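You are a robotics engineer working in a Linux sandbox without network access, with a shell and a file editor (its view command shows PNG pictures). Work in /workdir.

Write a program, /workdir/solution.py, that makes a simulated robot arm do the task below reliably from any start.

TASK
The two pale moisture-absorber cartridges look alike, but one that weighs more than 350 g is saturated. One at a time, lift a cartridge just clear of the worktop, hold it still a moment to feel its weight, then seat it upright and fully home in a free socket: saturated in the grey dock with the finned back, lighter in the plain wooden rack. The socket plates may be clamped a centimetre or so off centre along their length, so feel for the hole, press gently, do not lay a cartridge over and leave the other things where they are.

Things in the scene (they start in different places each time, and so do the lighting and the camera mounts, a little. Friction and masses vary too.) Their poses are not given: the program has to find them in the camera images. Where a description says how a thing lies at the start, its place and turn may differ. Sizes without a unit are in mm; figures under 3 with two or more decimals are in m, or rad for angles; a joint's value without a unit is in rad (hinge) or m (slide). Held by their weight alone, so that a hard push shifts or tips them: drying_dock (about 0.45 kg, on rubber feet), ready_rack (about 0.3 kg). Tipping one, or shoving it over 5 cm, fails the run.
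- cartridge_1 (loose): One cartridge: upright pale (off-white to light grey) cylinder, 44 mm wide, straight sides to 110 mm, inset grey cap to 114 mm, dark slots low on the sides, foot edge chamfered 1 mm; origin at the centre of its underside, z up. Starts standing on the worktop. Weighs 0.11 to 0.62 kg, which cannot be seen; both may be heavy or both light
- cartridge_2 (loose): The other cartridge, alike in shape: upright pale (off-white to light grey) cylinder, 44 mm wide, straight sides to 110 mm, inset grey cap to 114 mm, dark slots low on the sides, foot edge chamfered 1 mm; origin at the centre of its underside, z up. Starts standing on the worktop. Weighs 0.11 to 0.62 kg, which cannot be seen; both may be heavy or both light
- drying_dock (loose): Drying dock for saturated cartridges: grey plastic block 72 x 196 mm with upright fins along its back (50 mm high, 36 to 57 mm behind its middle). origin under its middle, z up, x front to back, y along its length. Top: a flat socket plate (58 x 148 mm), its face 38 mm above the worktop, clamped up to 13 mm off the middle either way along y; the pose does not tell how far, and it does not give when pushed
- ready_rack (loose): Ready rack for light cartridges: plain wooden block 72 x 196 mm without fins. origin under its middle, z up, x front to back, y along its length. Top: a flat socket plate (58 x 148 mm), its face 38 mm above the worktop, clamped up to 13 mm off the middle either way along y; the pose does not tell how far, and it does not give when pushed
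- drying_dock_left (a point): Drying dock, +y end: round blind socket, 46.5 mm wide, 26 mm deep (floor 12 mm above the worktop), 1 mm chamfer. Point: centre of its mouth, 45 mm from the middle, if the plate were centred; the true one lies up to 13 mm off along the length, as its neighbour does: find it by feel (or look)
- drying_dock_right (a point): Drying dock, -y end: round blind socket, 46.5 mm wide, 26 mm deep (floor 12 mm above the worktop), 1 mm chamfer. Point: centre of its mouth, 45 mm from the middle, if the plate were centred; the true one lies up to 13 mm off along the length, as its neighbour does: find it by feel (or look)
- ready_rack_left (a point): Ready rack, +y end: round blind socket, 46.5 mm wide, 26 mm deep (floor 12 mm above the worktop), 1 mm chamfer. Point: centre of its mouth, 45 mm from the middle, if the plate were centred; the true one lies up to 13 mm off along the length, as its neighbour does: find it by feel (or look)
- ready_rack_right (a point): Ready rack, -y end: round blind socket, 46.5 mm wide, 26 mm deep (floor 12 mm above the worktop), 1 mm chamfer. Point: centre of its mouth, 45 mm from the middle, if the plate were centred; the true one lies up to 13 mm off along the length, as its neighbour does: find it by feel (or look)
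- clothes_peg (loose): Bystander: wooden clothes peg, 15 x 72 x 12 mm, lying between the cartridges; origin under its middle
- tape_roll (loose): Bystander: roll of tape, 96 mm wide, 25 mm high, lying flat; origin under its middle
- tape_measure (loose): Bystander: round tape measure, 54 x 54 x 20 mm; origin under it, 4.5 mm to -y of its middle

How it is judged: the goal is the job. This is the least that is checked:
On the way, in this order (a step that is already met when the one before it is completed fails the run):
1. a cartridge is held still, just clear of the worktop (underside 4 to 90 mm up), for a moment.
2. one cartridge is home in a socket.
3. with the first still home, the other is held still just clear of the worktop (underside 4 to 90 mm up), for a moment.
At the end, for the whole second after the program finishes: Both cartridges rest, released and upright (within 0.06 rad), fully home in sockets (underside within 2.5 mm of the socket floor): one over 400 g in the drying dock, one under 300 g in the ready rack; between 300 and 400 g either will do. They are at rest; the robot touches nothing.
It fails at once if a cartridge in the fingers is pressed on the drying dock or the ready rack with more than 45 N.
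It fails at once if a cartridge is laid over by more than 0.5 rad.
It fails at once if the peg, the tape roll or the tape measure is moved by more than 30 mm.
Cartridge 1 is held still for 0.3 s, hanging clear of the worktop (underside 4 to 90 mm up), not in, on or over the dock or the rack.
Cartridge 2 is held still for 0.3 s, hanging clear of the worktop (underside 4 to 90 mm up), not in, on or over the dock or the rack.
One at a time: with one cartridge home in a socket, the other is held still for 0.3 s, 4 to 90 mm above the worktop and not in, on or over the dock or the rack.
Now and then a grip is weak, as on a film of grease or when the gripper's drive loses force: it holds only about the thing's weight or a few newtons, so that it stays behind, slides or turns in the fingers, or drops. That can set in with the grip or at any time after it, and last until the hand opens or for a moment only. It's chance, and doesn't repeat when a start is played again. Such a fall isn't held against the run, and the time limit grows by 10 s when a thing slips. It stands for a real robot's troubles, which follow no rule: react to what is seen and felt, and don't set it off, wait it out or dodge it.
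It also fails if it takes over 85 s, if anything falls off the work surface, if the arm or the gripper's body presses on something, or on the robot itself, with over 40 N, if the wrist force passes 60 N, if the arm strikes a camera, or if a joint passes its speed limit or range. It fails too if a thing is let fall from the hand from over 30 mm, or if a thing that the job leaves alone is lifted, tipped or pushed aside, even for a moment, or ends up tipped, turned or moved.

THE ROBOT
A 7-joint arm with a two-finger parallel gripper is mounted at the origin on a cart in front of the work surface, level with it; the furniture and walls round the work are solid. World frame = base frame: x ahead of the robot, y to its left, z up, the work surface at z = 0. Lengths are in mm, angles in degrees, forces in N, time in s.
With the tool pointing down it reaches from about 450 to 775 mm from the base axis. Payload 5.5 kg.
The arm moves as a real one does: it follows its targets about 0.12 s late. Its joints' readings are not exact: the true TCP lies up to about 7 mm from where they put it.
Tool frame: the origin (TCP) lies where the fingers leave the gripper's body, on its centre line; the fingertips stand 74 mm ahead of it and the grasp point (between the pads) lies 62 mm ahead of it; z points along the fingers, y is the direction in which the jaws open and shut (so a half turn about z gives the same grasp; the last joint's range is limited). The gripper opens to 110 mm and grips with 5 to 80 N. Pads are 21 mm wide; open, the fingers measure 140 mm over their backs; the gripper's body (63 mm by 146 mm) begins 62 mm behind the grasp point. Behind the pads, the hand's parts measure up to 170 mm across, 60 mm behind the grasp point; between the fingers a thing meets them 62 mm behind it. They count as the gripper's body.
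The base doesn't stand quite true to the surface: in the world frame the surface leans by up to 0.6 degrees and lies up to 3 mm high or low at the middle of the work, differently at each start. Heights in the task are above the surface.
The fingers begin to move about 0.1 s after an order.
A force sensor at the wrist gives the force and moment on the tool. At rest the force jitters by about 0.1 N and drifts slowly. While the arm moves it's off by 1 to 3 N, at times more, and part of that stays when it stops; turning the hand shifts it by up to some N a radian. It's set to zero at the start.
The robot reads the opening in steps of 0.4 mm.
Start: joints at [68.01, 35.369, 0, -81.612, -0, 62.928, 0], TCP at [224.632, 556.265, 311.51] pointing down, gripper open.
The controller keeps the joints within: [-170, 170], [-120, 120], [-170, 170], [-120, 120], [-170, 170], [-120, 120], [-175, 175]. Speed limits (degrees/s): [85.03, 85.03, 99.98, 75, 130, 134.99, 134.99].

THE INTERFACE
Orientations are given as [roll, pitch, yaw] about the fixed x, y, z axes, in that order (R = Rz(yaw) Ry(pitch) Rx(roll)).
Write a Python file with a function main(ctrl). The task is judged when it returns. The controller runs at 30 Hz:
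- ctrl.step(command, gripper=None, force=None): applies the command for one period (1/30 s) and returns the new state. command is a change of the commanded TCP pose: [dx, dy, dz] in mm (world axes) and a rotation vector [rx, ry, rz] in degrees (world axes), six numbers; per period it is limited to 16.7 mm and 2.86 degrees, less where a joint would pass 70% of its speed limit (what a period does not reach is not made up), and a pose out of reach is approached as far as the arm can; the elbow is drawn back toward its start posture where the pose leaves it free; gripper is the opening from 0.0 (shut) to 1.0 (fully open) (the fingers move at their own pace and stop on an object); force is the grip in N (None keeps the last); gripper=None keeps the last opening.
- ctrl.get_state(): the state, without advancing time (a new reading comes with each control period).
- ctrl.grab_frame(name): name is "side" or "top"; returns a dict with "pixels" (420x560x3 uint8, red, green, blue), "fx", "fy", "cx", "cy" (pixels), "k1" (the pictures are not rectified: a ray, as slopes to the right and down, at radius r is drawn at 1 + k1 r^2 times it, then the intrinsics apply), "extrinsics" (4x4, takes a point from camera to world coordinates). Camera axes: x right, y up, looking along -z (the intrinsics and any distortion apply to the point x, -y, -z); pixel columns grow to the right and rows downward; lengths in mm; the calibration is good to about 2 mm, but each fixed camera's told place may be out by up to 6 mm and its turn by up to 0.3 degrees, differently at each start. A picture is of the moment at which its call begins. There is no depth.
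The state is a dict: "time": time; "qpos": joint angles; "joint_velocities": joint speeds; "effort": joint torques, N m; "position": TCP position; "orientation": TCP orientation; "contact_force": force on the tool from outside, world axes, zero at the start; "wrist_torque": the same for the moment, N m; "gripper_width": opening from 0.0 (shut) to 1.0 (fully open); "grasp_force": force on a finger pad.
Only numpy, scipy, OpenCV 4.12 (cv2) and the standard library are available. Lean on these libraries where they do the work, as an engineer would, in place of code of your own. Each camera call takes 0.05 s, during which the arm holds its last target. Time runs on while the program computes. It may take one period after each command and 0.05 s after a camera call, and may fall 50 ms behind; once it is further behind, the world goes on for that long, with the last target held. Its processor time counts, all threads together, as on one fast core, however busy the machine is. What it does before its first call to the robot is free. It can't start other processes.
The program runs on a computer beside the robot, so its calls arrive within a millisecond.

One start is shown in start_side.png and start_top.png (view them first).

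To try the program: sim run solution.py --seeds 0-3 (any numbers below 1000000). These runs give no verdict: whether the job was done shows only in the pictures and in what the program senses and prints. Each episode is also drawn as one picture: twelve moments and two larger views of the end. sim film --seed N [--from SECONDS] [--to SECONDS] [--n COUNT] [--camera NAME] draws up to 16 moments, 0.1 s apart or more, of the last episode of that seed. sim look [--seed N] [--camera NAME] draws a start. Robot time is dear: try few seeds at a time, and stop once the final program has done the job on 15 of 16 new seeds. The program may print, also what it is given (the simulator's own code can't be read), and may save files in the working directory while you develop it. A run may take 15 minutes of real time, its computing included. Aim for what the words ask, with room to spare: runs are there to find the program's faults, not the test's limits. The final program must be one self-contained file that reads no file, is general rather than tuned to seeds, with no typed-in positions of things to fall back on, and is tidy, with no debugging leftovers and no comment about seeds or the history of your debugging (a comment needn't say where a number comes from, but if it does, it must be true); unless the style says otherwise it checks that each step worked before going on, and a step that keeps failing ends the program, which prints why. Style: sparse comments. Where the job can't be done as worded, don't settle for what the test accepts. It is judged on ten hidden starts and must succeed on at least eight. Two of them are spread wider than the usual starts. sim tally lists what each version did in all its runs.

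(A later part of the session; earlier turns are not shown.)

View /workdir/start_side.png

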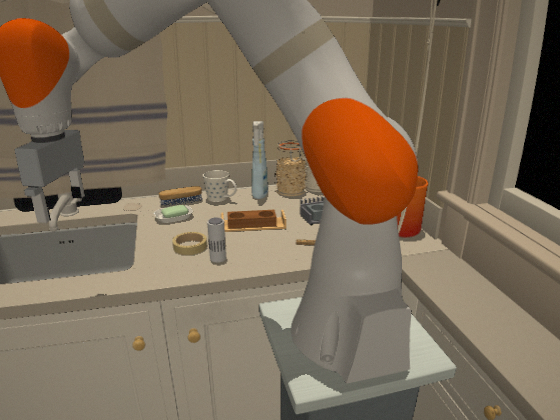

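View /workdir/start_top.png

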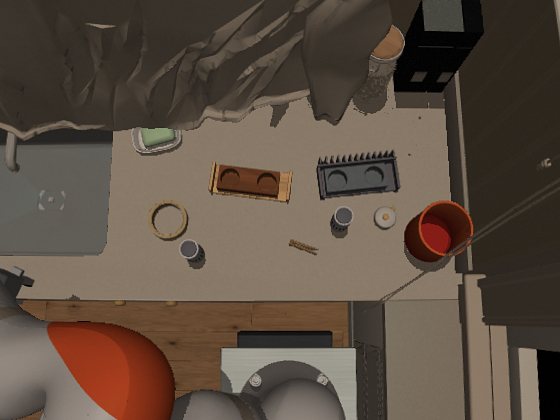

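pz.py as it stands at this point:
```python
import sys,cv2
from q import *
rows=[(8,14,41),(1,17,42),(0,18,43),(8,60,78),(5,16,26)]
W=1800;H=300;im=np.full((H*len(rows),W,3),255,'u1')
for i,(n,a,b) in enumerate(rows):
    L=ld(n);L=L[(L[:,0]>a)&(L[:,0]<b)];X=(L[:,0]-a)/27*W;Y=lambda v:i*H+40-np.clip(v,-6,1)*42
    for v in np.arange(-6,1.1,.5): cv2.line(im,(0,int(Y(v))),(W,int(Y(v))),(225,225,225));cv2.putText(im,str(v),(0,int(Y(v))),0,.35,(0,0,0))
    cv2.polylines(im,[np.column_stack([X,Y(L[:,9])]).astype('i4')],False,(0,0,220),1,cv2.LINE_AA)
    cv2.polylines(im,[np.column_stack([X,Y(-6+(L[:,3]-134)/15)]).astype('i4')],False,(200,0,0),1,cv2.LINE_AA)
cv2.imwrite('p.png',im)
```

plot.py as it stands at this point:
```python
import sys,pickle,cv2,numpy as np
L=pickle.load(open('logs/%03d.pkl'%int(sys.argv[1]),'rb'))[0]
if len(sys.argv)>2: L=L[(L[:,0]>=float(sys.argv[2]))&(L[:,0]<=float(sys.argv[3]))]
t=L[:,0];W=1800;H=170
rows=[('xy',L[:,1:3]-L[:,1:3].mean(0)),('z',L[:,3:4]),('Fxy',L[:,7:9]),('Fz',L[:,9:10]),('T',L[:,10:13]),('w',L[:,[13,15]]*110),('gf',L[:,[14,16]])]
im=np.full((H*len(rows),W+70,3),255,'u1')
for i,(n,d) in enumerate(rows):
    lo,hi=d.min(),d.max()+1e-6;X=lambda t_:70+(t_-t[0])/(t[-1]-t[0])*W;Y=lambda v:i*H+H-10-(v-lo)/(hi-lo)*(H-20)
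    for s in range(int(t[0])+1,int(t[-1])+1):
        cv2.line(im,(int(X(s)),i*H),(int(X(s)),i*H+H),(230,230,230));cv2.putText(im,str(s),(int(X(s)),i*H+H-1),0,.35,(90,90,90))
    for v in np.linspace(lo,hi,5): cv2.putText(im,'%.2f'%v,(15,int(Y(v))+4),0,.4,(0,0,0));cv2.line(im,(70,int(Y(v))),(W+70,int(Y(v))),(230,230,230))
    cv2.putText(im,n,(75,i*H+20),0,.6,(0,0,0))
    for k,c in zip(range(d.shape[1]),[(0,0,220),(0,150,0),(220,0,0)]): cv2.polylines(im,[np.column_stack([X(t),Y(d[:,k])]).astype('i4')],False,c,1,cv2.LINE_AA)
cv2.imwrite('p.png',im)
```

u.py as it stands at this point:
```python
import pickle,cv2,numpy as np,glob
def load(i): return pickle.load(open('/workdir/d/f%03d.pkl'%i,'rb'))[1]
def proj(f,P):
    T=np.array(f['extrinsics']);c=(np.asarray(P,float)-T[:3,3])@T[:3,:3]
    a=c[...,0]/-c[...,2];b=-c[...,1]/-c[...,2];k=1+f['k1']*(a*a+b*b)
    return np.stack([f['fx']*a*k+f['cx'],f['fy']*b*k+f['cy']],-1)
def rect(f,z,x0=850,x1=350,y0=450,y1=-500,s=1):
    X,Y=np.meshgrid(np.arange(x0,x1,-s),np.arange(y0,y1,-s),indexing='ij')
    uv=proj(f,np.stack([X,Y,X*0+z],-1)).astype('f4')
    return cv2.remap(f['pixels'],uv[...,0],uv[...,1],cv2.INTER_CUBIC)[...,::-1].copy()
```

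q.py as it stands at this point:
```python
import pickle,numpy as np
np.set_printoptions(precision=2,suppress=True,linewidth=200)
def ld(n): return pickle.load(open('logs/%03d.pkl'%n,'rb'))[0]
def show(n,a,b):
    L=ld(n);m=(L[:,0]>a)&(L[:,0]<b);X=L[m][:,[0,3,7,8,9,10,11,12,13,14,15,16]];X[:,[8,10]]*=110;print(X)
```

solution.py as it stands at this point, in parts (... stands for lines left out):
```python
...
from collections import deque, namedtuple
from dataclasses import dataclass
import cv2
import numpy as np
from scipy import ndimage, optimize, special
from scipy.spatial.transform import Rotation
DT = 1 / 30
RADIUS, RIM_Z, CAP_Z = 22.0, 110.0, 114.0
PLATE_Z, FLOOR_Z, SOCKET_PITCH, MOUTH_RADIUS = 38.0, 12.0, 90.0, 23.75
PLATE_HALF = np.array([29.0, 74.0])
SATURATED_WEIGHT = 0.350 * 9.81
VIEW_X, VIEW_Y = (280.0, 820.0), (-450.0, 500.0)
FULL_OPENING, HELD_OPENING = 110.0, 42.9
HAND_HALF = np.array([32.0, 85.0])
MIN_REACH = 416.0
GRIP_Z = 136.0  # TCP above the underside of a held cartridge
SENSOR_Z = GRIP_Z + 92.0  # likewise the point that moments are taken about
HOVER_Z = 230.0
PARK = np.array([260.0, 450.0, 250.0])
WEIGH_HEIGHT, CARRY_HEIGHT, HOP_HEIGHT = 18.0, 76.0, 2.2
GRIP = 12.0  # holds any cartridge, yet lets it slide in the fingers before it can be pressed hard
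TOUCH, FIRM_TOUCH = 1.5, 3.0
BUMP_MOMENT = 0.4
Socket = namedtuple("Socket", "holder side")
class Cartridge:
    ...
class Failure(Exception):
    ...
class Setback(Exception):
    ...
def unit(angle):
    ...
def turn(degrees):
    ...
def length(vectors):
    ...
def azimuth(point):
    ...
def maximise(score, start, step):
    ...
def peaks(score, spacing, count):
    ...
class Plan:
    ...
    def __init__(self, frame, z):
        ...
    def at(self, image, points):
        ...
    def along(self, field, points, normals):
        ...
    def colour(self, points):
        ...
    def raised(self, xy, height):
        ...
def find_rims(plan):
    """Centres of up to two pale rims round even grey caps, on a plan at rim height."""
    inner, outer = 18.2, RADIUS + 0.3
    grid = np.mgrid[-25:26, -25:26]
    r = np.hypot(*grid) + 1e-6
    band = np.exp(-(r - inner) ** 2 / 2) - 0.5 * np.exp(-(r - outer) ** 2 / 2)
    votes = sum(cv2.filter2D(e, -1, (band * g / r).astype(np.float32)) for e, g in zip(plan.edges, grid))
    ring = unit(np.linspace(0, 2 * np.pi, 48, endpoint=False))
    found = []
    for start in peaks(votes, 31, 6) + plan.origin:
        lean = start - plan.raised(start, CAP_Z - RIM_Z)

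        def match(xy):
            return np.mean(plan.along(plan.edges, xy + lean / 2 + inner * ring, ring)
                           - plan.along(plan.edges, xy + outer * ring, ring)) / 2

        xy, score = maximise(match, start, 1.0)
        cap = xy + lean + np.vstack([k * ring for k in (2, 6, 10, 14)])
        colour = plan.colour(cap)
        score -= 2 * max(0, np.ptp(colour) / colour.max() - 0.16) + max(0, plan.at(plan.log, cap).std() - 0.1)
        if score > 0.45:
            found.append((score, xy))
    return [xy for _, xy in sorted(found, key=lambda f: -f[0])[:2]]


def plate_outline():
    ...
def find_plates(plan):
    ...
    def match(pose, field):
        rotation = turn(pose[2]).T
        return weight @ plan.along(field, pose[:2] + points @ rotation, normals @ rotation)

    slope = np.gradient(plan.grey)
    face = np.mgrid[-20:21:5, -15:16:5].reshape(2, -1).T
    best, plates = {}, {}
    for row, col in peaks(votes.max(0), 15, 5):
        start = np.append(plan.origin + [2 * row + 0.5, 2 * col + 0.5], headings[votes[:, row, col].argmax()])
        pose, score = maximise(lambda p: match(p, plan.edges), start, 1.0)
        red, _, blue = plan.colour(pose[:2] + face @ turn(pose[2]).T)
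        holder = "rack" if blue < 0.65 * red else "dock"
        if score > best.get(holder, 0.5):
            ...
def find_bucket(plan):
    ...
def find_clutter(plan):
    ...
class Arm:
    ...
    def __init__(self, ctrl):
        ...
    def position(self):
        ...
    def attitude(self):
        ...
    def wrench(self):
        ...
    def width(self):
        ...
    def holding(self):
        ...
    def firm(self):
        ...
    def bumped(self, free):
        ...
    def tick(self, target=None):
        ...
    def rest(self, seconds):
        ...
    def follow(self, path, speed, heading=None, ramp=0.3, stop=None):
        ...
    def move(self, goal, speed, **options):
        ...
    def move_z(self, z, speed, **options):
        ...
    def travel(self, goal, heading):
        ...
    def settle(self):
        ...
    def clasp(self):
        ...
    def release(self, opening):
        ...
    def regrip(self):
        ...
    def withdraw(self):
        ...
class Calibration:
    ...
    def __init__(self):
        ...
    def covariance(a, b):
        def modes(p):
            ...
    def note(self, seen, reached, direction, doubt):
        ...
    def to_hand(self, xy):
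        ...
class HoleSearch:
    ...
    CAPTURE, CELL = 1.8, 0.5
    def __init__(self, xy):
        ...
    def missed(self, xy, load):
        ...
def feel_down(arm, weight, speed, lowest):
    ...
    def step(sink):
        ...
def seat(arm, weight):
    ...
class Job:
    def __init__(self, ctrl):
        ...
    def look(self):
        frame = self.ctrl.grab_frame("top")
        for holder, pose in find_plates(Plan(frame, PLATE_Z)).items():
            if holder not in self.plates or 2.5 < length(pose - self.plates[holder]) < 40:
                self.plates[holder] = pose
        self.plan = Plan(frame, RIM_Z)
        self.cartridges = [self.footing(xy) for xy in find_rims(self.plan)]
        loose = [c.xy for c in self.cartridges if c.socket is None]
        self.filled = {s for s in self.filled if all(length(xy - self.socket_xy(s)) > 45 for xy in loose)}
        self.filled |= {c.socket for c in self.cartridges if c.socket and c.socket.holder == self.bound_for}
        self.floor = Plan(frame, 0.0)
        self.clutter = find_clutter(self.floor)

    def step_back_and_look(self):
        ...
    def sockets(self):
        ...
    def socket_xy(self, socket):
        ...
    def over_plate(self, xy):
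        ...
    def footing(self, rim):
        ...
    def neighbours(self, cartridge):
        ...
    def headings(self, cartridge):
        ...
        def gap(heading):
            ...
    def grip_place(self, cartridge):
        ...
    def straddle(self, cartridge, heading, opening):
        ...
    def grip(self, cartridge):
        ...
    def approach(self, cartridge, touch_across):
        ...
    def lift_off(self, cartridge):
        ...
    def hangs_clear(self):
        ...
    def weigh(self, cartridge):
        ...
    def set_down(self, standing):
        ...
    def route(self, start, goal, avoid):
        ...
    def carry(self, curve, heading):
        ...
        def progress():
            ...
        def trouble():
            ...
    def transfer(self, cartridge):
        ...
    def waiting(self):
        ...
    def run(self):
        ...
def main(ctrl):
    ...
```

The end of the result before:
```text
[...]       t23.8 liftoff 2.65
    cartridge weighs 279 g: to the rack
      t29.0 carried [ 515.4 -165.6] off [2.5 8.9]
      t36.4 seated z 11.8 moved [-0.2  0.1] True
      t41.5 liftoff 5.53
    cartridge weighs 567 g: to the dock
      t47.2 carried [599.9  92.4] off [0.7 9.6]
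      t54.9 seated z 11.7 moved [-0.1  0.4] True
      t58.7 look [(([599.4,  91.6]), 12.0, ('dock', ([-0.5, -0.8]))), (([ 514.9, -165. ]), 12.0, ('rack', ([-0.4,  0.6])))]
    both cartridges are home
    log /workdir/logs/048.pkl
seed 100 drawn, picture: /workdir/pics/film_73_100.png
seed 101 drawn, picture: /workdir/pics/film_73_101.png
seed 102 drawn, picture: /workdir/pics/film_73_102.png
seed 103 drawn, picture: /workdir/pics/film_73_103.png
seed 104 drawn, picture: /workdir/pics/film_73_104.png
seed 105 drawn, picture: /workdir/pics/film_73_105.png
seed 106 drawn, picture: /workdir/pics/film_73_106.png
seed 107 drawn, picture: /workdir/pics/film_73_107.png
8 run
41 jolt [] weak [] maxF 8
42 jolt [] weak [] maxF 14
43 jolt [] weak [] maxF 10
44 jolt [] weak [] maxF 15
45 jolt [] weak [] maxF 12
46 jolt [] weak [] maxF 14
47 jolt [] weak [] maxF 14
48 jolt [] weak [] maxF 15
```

```bash
cd /workdir; sed -i 's/^rows=.*/rows=[(44,14,41),(48,14,41)]/' pz.py; python3 pz.py; cp p.png p1.png; python3 plot.py 44 15 34
```

View /workdir/p1.png

View /workdir/p.png

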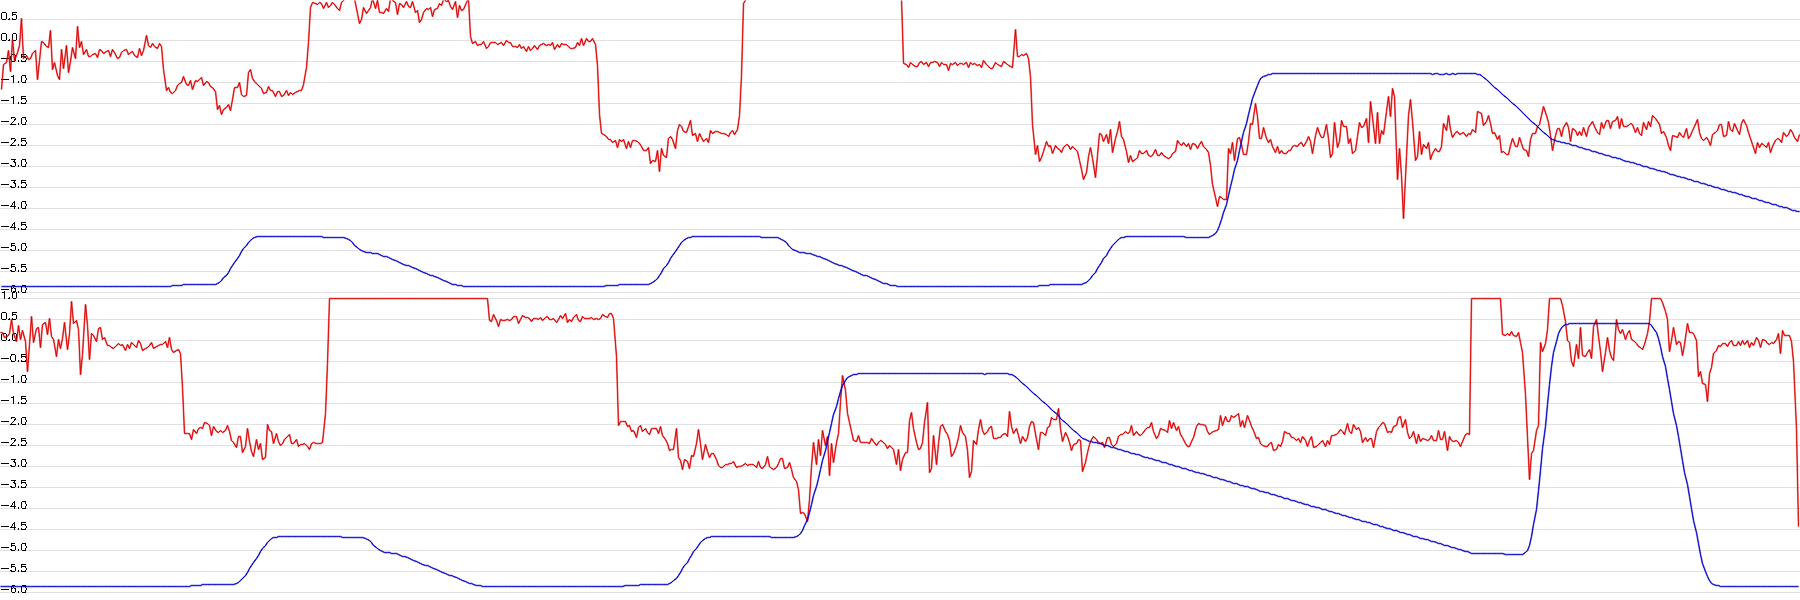

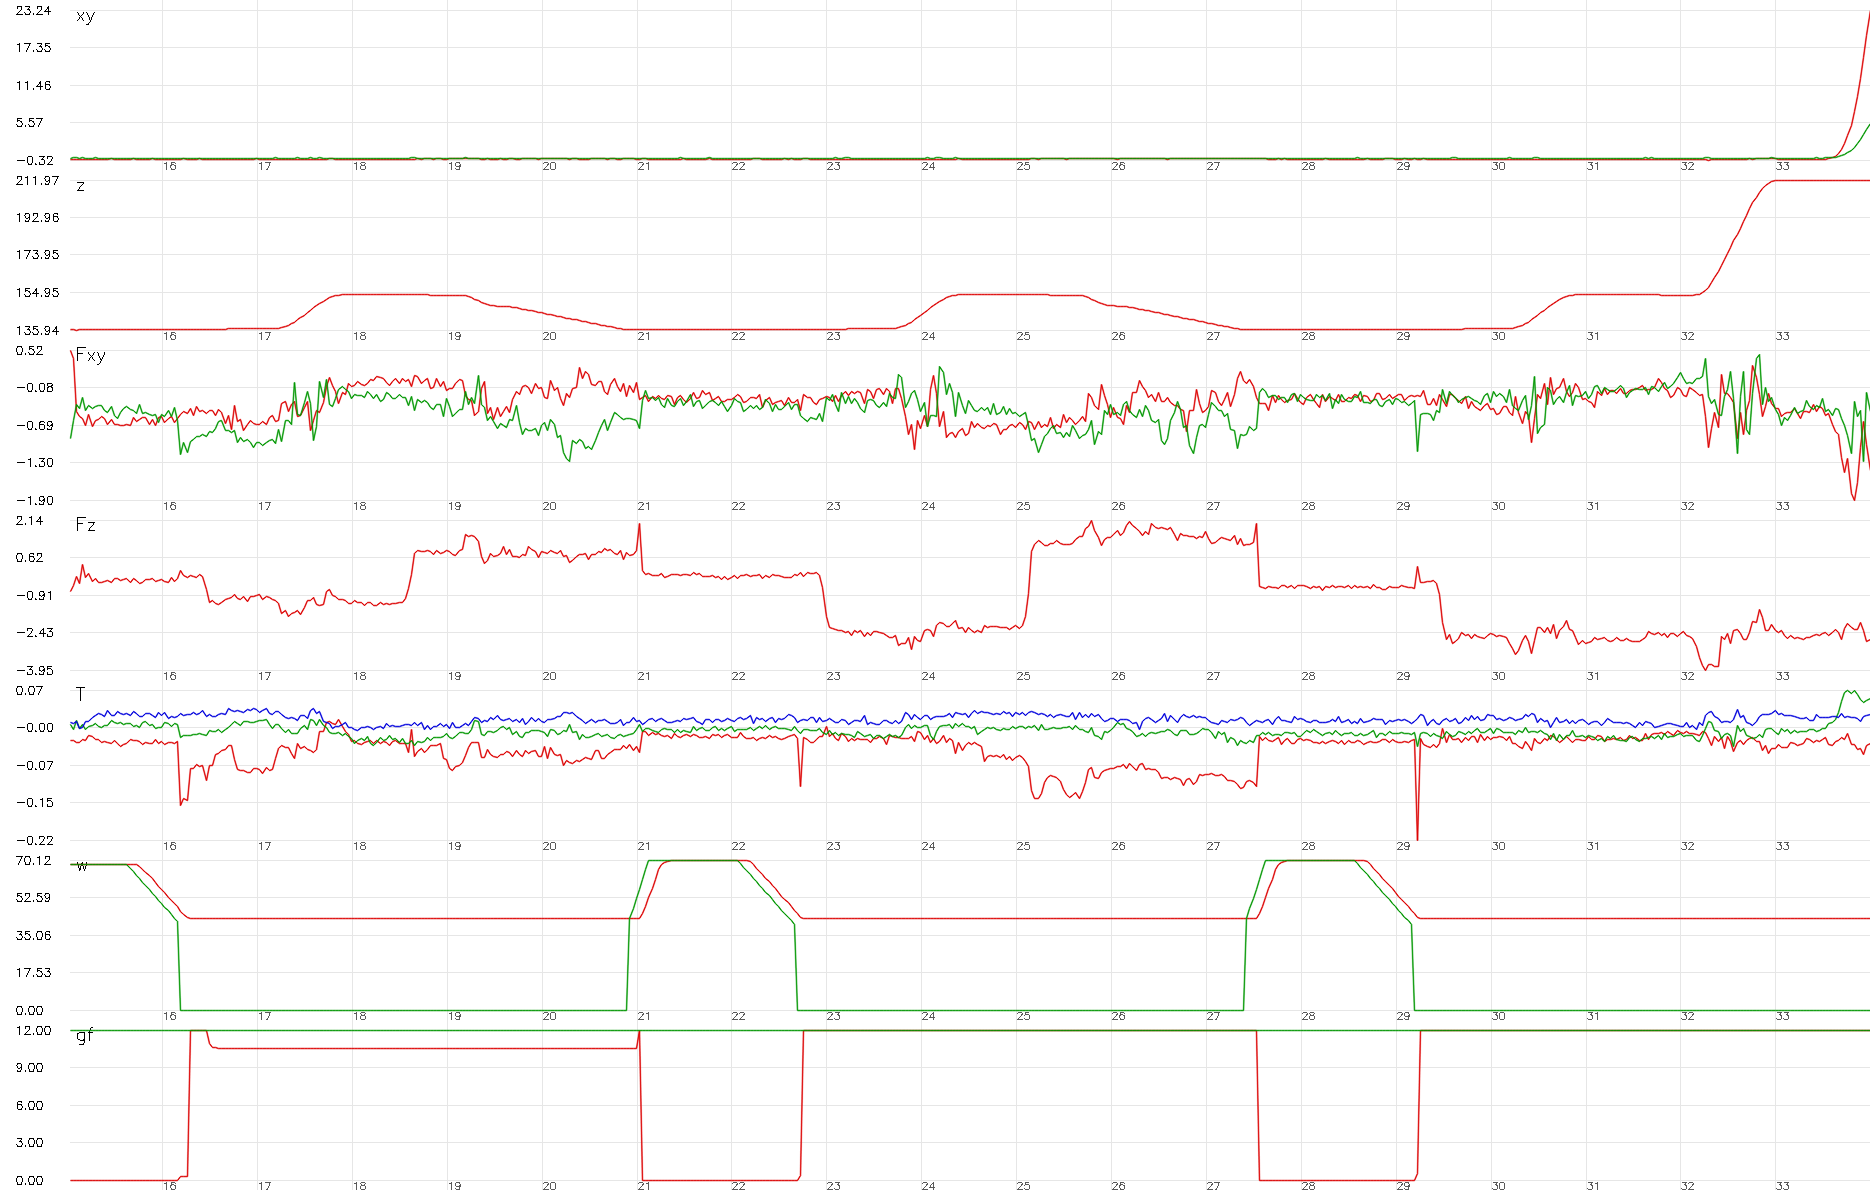

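```bash
cd /workdir; python3 -c "
from q import *
for n in (47,44,43,46):
  L=ld(n);f=L[:,9];c=L[:,19]
  for i in np.flatnonzero((c[1:]>0.2)&(c[1:]<.3)&(c[:-1]<-.2))[:4]:
    print(n,L[i,0].round(1),f[i-1:i+10]-f[i-8:i-3].mean())
"
```

```text
47 25.9 [0.1  2.87 4.98 5.97 6.02 5.95 5.97 5.82 5.9  5.7  5.76]
47 27.5 [-0.39  2.19  4.51  5.56  4.18  3.59  3.47  3.46  3.36 -0.23  0.25]
47 29.0 [ 0.89  5.34  8.4  10.25 10.32  9.91 10.    9.77  9.89  9.78  9.63]
47 34.4 [ 0.29  3.57  9.59 12.42 12.35 12.   11.85 11.5  11.59 11.42 11.22]
44 42.9 [-0.16  6.93 10.97 13.28 12.91 12.57 12.33 12.07 12.03 11.91 11.67]
44 58.1 [0.24 4.14 6.86 8.15 8.51 8.33 8.25 8.14 8.24 8.21 8.11]
44 63.3 [ 0.12  9.49 15.28 18.69 18.43 17.79 17.21 16.62 16.07 15.56 15.09]
43 27.2 [0.23 1.82 3.43 4.03 4.38 4.28 4.23 4.22 4.3  4.22 4.28]
43 32.4 [-0.04  5.69 10.05 12.7  12.52 12.1  11.86 11.6  11.45 11.15 10.88]
43 52.2 [-0.04  5.52  9.87 12.28 11.99 11.52 11.27 11.   10.64 10.45 10.16]
46 29.3 [-0.27  6.68 11.88 14.8  14.59 14.1  13.77 13.34 13.03 12.84 12.57]
46 48.2 [ 0.03  5.8  10.93 14.21 14.   13.4  12.88 12.51 12.09 11.78 11.44]
```

```bash
cd /workdir; sed 's/        if score > 0.45:/        SC.append(score)\n        if score > 0.45:/; s/        if score > best.get/        PS.append(score)\n        if score > best.get/; s/^DT = /SC=[];PS=[]\nDT = /' solution.py > s2.py; python3 -c "
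import pickle,glob,numpy as np,s2 as S
from u import load
fr=[load(i)['top'] for i in range(24)]+[pickle.load(open('logs/%03d.pkl'%n,'rb'))[1][0][2] for n in range(31,49)]
R=[]
for f in fr:
  S.SC.clear();S.PS.clear();S.find_rims(S.Plan(f,110));S.find_plates(S.Plan(f,38));R.append(sorted(S.SC)[::-1][1:3]+sorted(S.PS)[::-1][1:3])
R=np.array(R);print(len(R),'weakest true rim',np.sort(R[:,0])[:3],'best false',np.sort(R[:,1])[-3:],'weakest plate',R[:,2].min(),'best false',R[:,3].max())
"; sed -n 1,50p solution.py; awk 'length>120' solution.py; python3 -m pyflakes solution.py 2>/dev/null; sim run solution.py --seeds 2000-2007
```

```text
42 weakest true rim [0.55602153 0.6338376  0.65014157] best false [0.26624883 0.30495197 0.35180447] weakest plate 0.70778239926793 best false 0.5065968959548744
"""Weigh two cartridges and seat each in the drying dock (heavy) or the ready rack (light).

Lengths are in mm, forces in N, moments in N m, headings in degrees (0: the jaws open along y).
"""
from collections import deque, namedtuple
from dataclasses import dataclass

import cv2
import numpy as np
from scipy import ndimage, optimize, special
from scipy.spatial.transform import Rotation

DT = 1 / 30
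RADIUS, RIM_Z, CAP_Z = 22.0, 110.0, 114.0
PLATE_Z, FLOOR_Z, SOCKET_PITCH, MOUTH_RADIUS = 38.0, 12.0, 90.0, 23.75
PLATE_HALF = np.array([29.0, 74.0])
SATURATED_WEIGHT = 0.350 * 9.81
VIEW_X, VIEW_Y = (280.0, 820.0), (-450.0, 500.0)

FULL_OPENING, HELD_OPENING = 110.0, 42.9
HAND_HALF = np.array([32.0, 85.0])
MIN_REACH = 416.0
GRIP_Z = 136.0  # TCP above the underside of a held cartridge
SENSOR_Z = GRIP_Z + 92.0  # likewise the point that moments are taken about
HOVER_Z = 230.0
PARK = np.array([260.0, 450.0, 250.0])
WEIGH_HEIGHT, CARRY_HEIGHT, HOP_HEIGHT = 18.0, 76.0, 2.2
GRIP = 12.0  # holds any cartridge, yet lets it slide in the fingers before it can be pressed hard
TOUCH, FIRM_TOUCH = 1.5, 3.0
BUMP_MOMENT = 0.4

Socket = namedtuple("Socket", "holder side")


@dataclass(eq=False)
class Cartridge:
    xy: np.ndarray
    base: float = 0.0
    socket: Socket = None


class Failure(Exception):
    """The job cannot go on."""


class Setback(Exception):
    """This try at a cartridge is over; look again and start afresh."""


def unit(angle):
seed 2000: ran (62.35 s, 1.08 s of it while the program computed)
  peaks (forces smoothed over 0.04 s; joint_speed as a share of its limit): {'wrist_N': 9.24, 'joint_speed': 0.55}
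  printed:
    the cartridge slipped while being weighed; gripping again
    cartridge weighs 369 g: to the dock
    cartridge weighs 514 g: to the dock
    both cartridges are home
seed 2001: ran (56.68 s, 1.07 s of it while the program computed)
  peaks (forces smoothed over 0.04 s; joint_speed as a share of its limit): {'wrist_N': 10.59, 'joint_speed': 0.62}
  printed:
    cartridge weighs 316 g: to the rack
    cartridge weighs 386 g: to the dock
    both cartridges are home
seed 2002: ran (54.38 s, 1.12 s of it while the program computed)
  peaks (forces smoothed over 0.04 s; joint_speed as a share of its limit): {'wrist_N': 17.78, 'joint_speed': 0.52}
  printed:
    cartridge weighs 354 g: to the dock
    cartridge weighs 127 g: to the rack
    both cartridges are home
seed 2003: ran (52.93 s, 1.13 s of it while the program computed)
  peaks (forces smoothed over 0.04 s; joint_speed as a share of its limit): {'wrist_N': 9.88, 'joint_speed': 0.53}
  printed:
    cartridge weighs 600 g: to the dock
    cartridge weighs 637 g: to the dock
    both cartridges are home
seed 2004: ran (54.93 s, 1.09 s of it while the program computed)
  peaks (forces smoothed over 0.04 s; joint_speed as a share of its limit): {'wrist_N': 8.74, 'joint_speed': 0.59}
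  printed:
    cartridge weighs 473 g: to the dock
    cartridge weighs 389 g: to the dock
    both cartridges are home
seed 2005: ran (75.29 s, 1.02 s of it while the program computed)
  peaks (forces smoothed over 0.04 s; joint_speed as a share of its limit): {'wrist_N': 17.37, 'joint_speed': 0.55}
  printed:
    the cartridge slipped while being weighed; gripping again
    cartridge weighs 305 g: to the rack
    the cartridge slipped while being weighed; gripping again
    cartridge weighs 192 g: to the rack
    both cartridges are home
seed 2006: ran (54.13 s, 1.17 s of it while the program computed)
  peaks (forces smoothed over 0.04 s; joint_speed as a share of its limit): {'wrist_N': 16.43, 'joint_speed': 0.55}
  printed:
    cartridge weighs 489 g: to the dock
    cartridge weighs 191 g: to the rack
    both cartridges are home
seed 2007: ran (53.83 s, 1.06 s of it while the program computed)
  peaks (forces smoothed over 0.04 s; joint_speed as a share of its limit): {'wrist_N': 9.04, 'joint_speed': 0.55}
  printed:
    cartridge weighs 208 g: to the rack
    cartridge weighs 297 g: to the rack
    both cartridges are home
seed 2000 drawn, picture: /workdir/pics/film_81_2000.png
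seed 2001 drawn, picture: /workdir/pics/film_81_2001.png
seed 2002 drawn, picture: /workdir/pics/film_81_2002.png
seed 2003 drawn, picture: /workdir/pics/film_81_2003.png
seed 2004 drawn, picture: /workdir/pics/film_81_2004.png
seed 2005 drawn, picture: /workdir/pics/film_81_2005.png
seed 2006 drawn, picture: /workdir/pics/film_81_2006.png
seed 2007 drawn, picture: /workdir/pics/film_81_2007.png
8 run
```

```bash
cd /workdir; sed -i 's/PS.append(score)/PS.append((score,pose))/' s2.py; python3 -c "
import pickle,numpy as np,s2 as S
np.set_printoptions(precision=1,suppress=True)
worst=[]
for n in range(13,49):
  F=pickle.load(open('logs/%03d.pkl'%n,'rb'))[1];p0=S.find_plates(S.Plan(F[0][2],38))
  for t,_,f in F[1:]:
    S.PS.clear();p=S.find_plates(S.Plan(f,38))
    for k in p:
      if np.linalg.norm(p[k]-p0[k])>1.5: print(n,round(t),k,'accepted',p[k]-p0[k])
    worst+=[(round(sc,2),n) for sc,q in S.PS for k in p0 if 2.5<np.linalg.norm(q-p0[k])<40]
print(sorted(worst)[-6:])
"
```

```text
26 48 rack accepted [  3.6 -16.1   3.4]
[(np.float64(0.43), 34), (np.float64(0.44), 18), (np.float64(0.46), 36), (np.float64(0.46), 42), (np.float64(0.47), 42), (np.float64(0.59), 26)]
```

```bash
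cd /workdir; python3 - <<'E'
s=open('solution.py').read()
a='''            if holder not in self.plates or 2.5 < length(pose - self.plates[holder]) < 40:
'''
assert a in s
s=s.replace(a,'''            full = sum(s.holder == holder for s in self.filled) == 2
            if holder not in self.plates or (not full and 2.5 < length(pose - self.plates[holder]) < 40):
''')
open('solution.py','w').write(s)
E
sim run solution.py --seeds 3000-3007 | tee o1.txt | grep -v drawn; sim run solution.py --seeds 3008-3015 | tee o2.txt | grep -v drawn; sim tally | tail -8
python3 -c "
import cv2,numpy as np,re
fs=re.findall(r'picture: (\S+)',open('o1.txt').read()+open('o2.txt').read())
ims=[]
for f in fs:
  im=cv2.imread(f);a=cv2.resize(im[790:1000,150:510],None,fx=1.35,fy=1.35,interpolation=cv2.INTER_CUBIC);b=cv2.resize(im[845:955,760:1030],(486,198),interpolation=cv2.INTER_CUBIC)
  cv2.putText(a,f[-8:-4],(5,20),0,.7,(255,255,255),2);ims.append(np.vstack([a,b]))
cv2.imwrite('a.png',np.vstack([np.hstack(ims[i:i+4]) for i in range(0,16,4)]))
"
```

View /workdir/a.png

```text
seed 3000: ran (56.0 s, 1.03 s of it while the program computed)
  peaks (forces smoothed over 0.04 s; joint_speed as a share of its limit): {'wrist_N': 14.43, 'joint_speed': 0.54}
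  printed:
    cartridge weighs 337 g: to the rack
    cartridge weighs 373 g: to the dock
    both cartridges are home
seed 3001: ran (60.4 s, 1.1 s of it while the program computed)
  peaks (forces smoothed over 0.04 s; joint_speed as a share of its limit): {'wrist_N': 8.2, 'joint_speed': 0.54}
  printed:
    cartridge weighs 276 g: to the rack
    cartridge weighs 519 g: to the dock
    both cartridges are home
seed 3002: ran (63.74 s, 1.62 s of it while the program computed)
  peaks (forces smoothed over 0.04 s; joint_speed as a share of its limit): {'wrist_N': 24.06, 'joint_speed': 0.53}
  printed:
    cartridge weighs 372 g: to the dock
    the cartridge slipped while being weighed; gripping again
    cartridge weighs 334 g: to the rack
    both cartridges are home
seed 3003: ran (53.53 s, 1.02 s of it while the program computed)
  peaks (forces smoothed over 0.04 s; joint_speed as a share of its limit): {'wrist_N': 15.78, 'joint_speed': 0.55}
  printed:
    cartridge weighs 146 g: to the rack
    cartridge weighs 388 g: to the dock
    both cartridges are home
seed 3004: ran (59.83 s, 1.06 s of it while the program computed)
  peaks (forces smoothed over 0.04 s; joint_speed as a share of its limit): {'wrist_N': 25.15, 'joint_speed': 0.53}
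  printed:
    the cartridge slipped while being weighed; gripping again
    cartridge weighs 320 g: to the rack
    cartridge weighs 455 g: to the dock
    both cartridges are home
seed 3005: ran (52.53 s, 1.07 s of it while the program computed)
  peaks (forces smoothed over 0.04 s; joint_speed as a share of its limit): {'wrist_N': 16.12, 'joint_speed': 0.54}
  printed:
    cartridge weighs 276 g: to the rack
    cartridge weighs 238 g: to the rack
    both cartridges are home
seed 3006: ran (57.12 s, 0.98 s of it while the program computed)
  peaks (forces smoothed over 0.04 s; joint_speed as a share of its limit): {'wrist_N': 12.65, 'joint_speed': 0.55}
  printed:
    cartridge weighs 361 g: to the dock
    cartridge weighs 361 g: to the dock
    both cartridges are home
seed 3007: ran (56.79 s, 1.12 s of it while the program computed)
  peaks (forces smoothed over 0.04 s; joint_speed as a share of its limit): {'wrist_N': 13.66, 'joint_speed': 0.53}
  printed:
    cartridge weighs 193 g: to the rack
    cartridge weighs 260 g: to the rack
    both cartridges are home
8 run
seed 3008: ran (56.18 s, 1.14 s of it while the program computed)
  peaks (forces smoothed over 0.04 s; joint_speed as a share of its limit): {'wrist_N': 13.66, 'joint_speed': 0.52}
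  printed:
    cartridge weighs 251 g: to the rack
    cartridge weighs 476 g: to the dock
    both cartridges are home
seed 3009: ran (62.14 s, 1.11 s of it while the program computed)
  peaks (forces smoothed over 0.04 s; joint_speed as a share of its limit): {'wrist_N': 18.61, 'joint_speed': 0.52}
  printed:
    the cartridge slipped while being weighed; gripping again
    cartridge weighs 599 g: to the dock
    cartridge weighs 168 g: to the rack
    both cartridges are home
seed 3010: ran (58.77 s, 1.13 s of it while the program computed)
  peaks (forces smoothed over 0.04 s; joint_speed as a share of its limit): {'wrist_N': 12.92, 'joint_speed': 0.56}
  printed:
    cartridge weighs 328 g: to the rack
    cartridge weighs 512 g: to the dock
    both cartridges are home
seed 3011: ran (53.1 s, 1.1 s of it while the program computed)
  peaks (forces smoothed over 0.04 s; joint_speed as a share of its limit): {'wrist_N': 11.5, 'joint_speed': 0.54}
  printed:
    cartridge weighs 438 g: to the dock
    cartridge weighs 444 g: to the dock
    both cartridges are home
seed 3012: ran (75.2 s, 1.07 s of it while the program computed)
  peaks (forces smoothed over 0.04 s; joint_speed as a share of its limit): {'wrist_N': 20.74, 'joint_speed': 0.54}
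  printed:
    the cartridge slipped while being weighed; gripping again
    the cartridge slipped while being weighed; gripping again
    the cartridge slipped while being weighed; gripping again
    cartridge weighs 581 g: to the dock
    cartridge weighs 127 g: to the rack
    both cartridges are home
seed 3013: ran (58.19 s, 1.09 s of it while the program computed)
  peaks (forces smoothed over 0.04 s; joint_speed as a share of its limit): {'wrist_N': 11.75, 'joint_speed': 0.49}
  printed:
    cartridge weighs 258 g: to the rack
    cartridge weighs 562 g: to the dock
    both cartridges are home
seed 3014: ran (53.63 s, 1.07 s of it while the program computed)
  peaks (forces smoothed over 0.04 s; joint_speed as a share of its limit): {'wrist_N': 14.66, 'joint_speed': 0.54}
  printed:
    cartridge weighs 444 g: to the dock
    cartridge weighs 363 g: to the dock
    both cartridges are home
seed 3015: ran (52.81 s, 1.11 s of it while the program computed)
  peaks (forces smoothed over 0.04 s; joint_speed as a share of its limit): {'wrist_N': 12.35, 'joint_speed': 0.54}
  printed:
    cartridge weighs 476 g: to the dock
    cartridge weighs 118 g: to the rack
    both cartridges are home
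8 run
version 6, dev.py: 6 runs, on seeds 0-5; peak wrist force 16 N, highest fall 0 mm, largest shift of a thing to be left alone 0 mm
version 7, dev.py: 12 runs, on seeds 12-23; peak wrist force 24 N, highest fall 0 mm, largest shift of a thing to be left alone 0 mm
version 8, dev.py: 3 runs, on seeds 30-32; peak wrist force 16 N, highest fall 0 mm, largest shift of a thing to be left alone 0 mm
version 9, dev.py: 3 runs, on seeds 33-35; peak wrist force 23 N, highest fall 0 mm, largest shift of a thing to be left alone 0 mm
version 10, dev.py: 4 runs, on seeds 36-39; peak wrist force 13 N, highest fall 52 mm, largest shift of a thing to be left alone 0 mm
version 11, dev.py: 8 runs, on seeds 100-107; peak wrist force 14 N, highest fall 0 mm, largest shift of a thing to be left alone 0 mm
version 12, solution.py: 8 runs, on seeds 2000-2007; peak wrist force 18 N, highest fall 0 mm, largest shift of a thing to be left alone 0 mm
version 13, solution.py as it stands: 16 runs, on seeds 3000-3015; peak wrist force 25 N, highest fall 0 mm, largest shift of a thing to be left alone 0 mm
```

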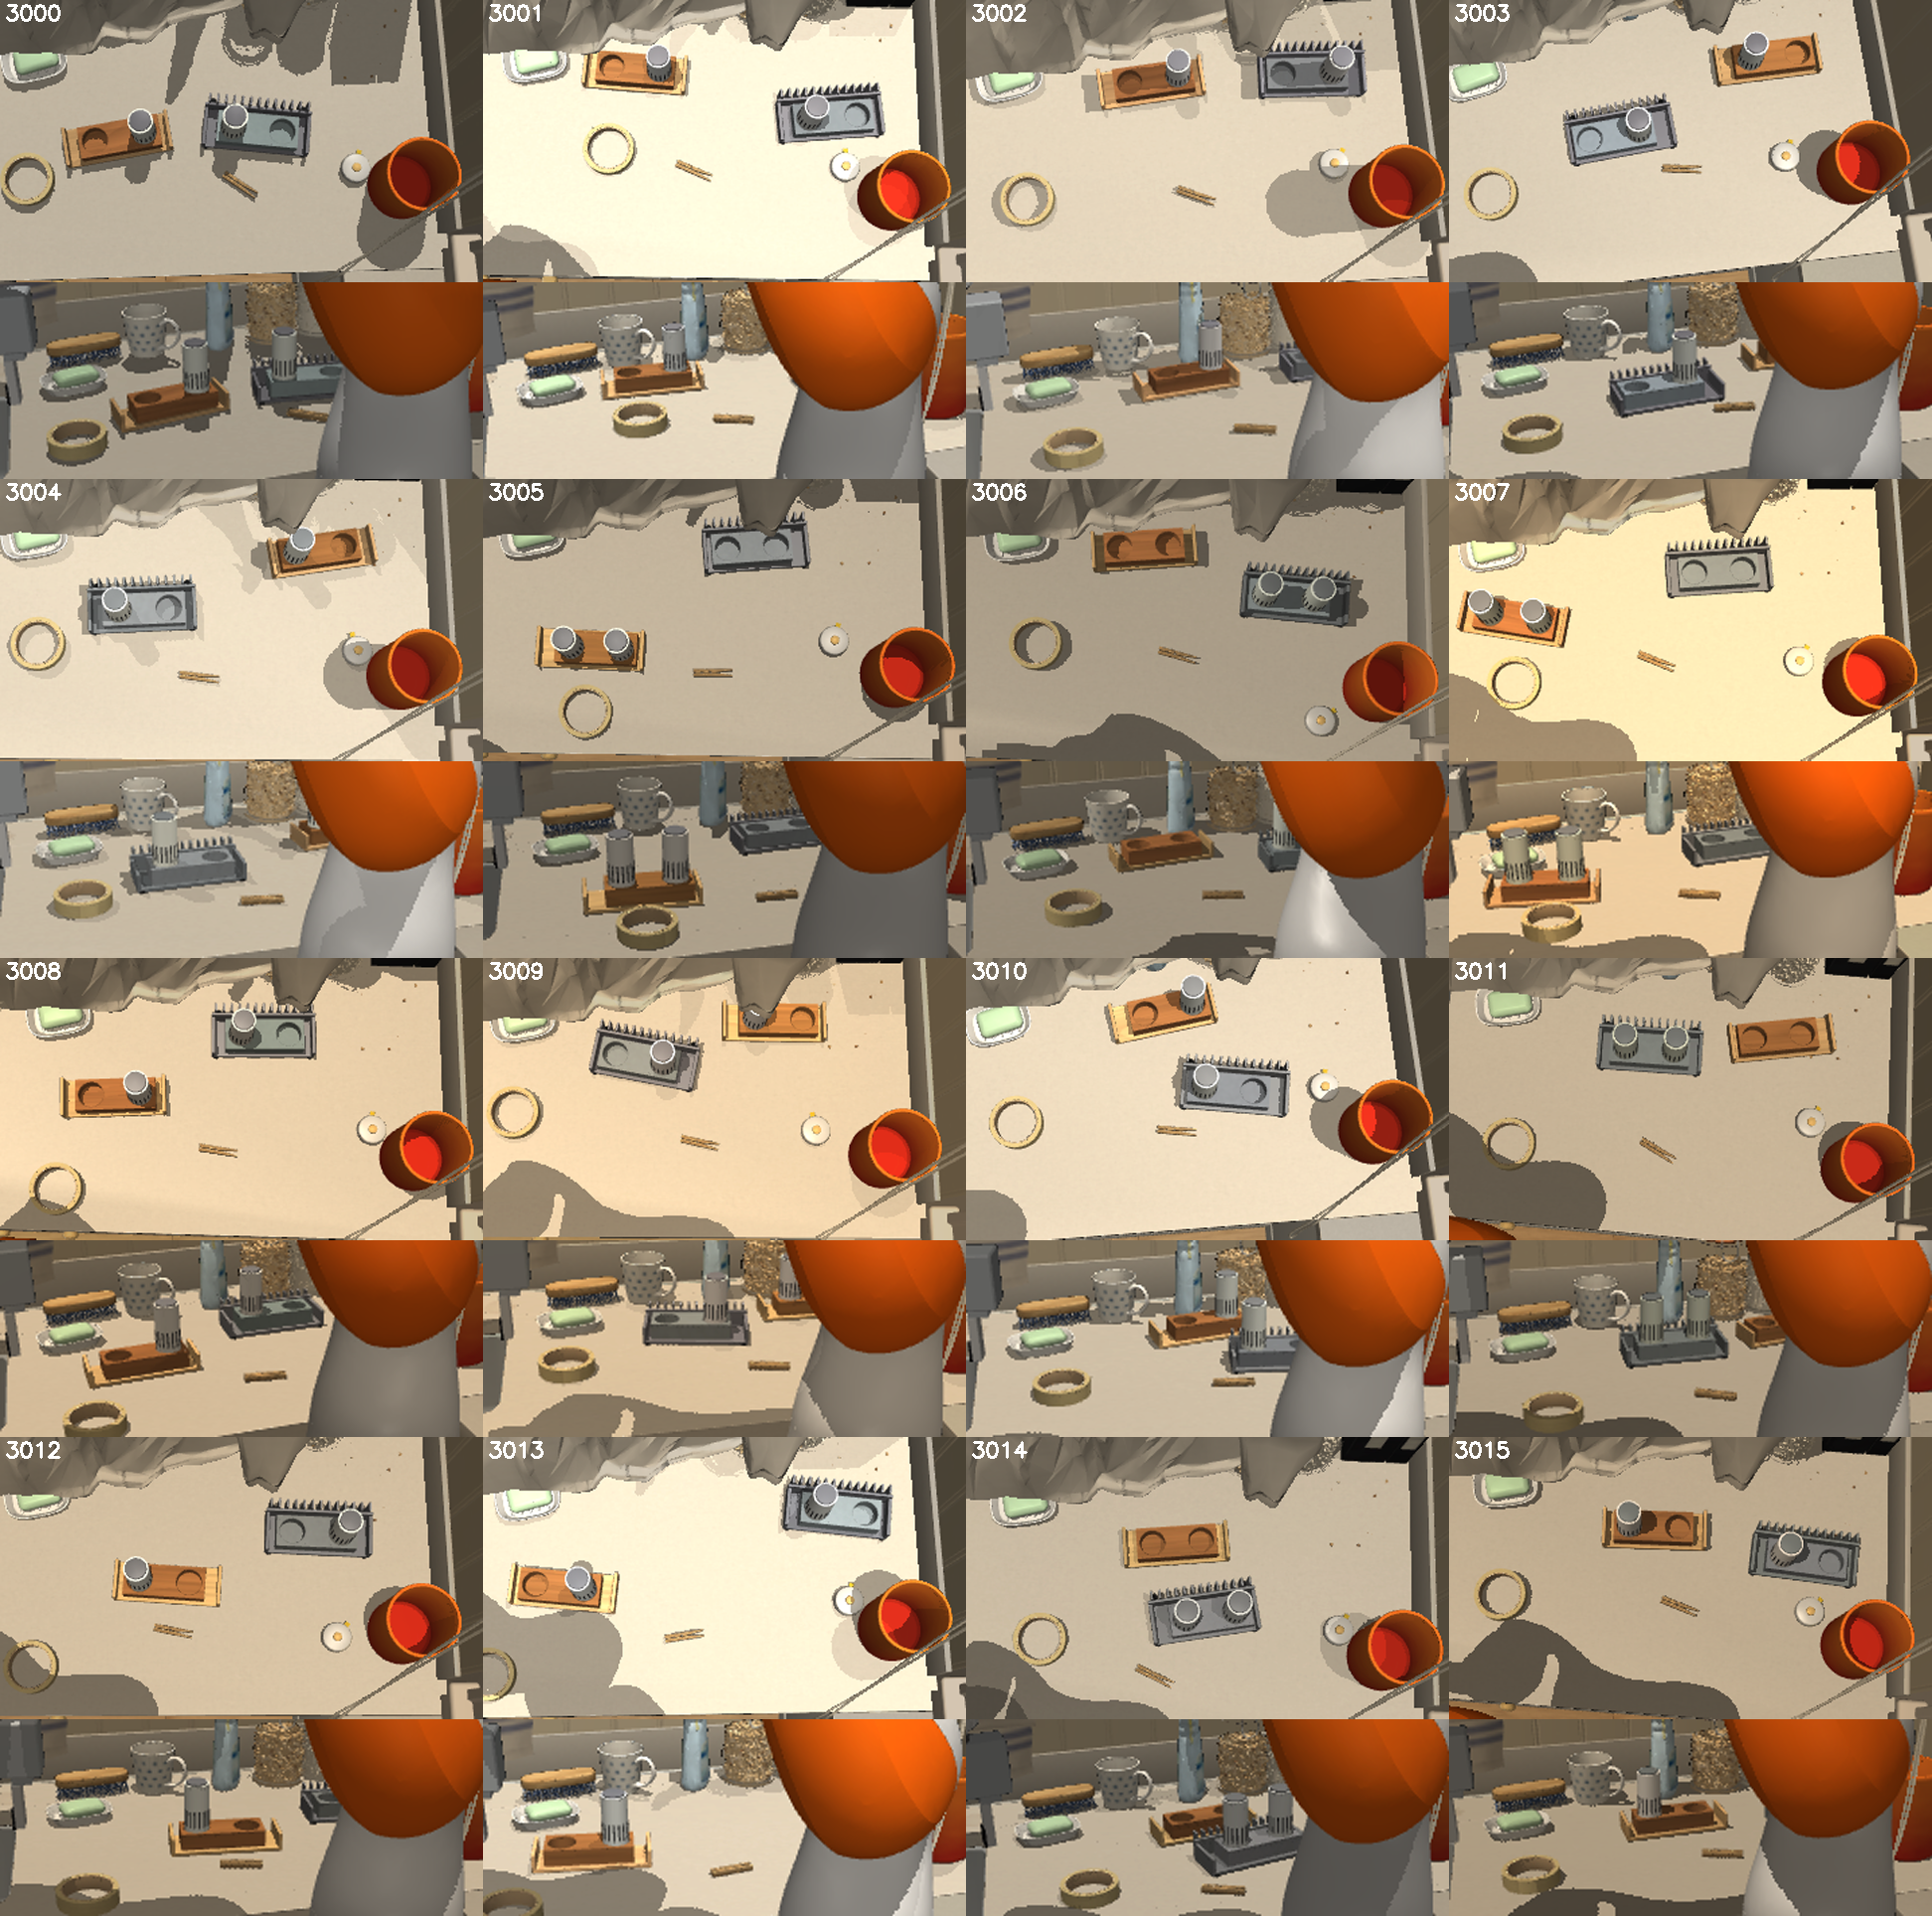

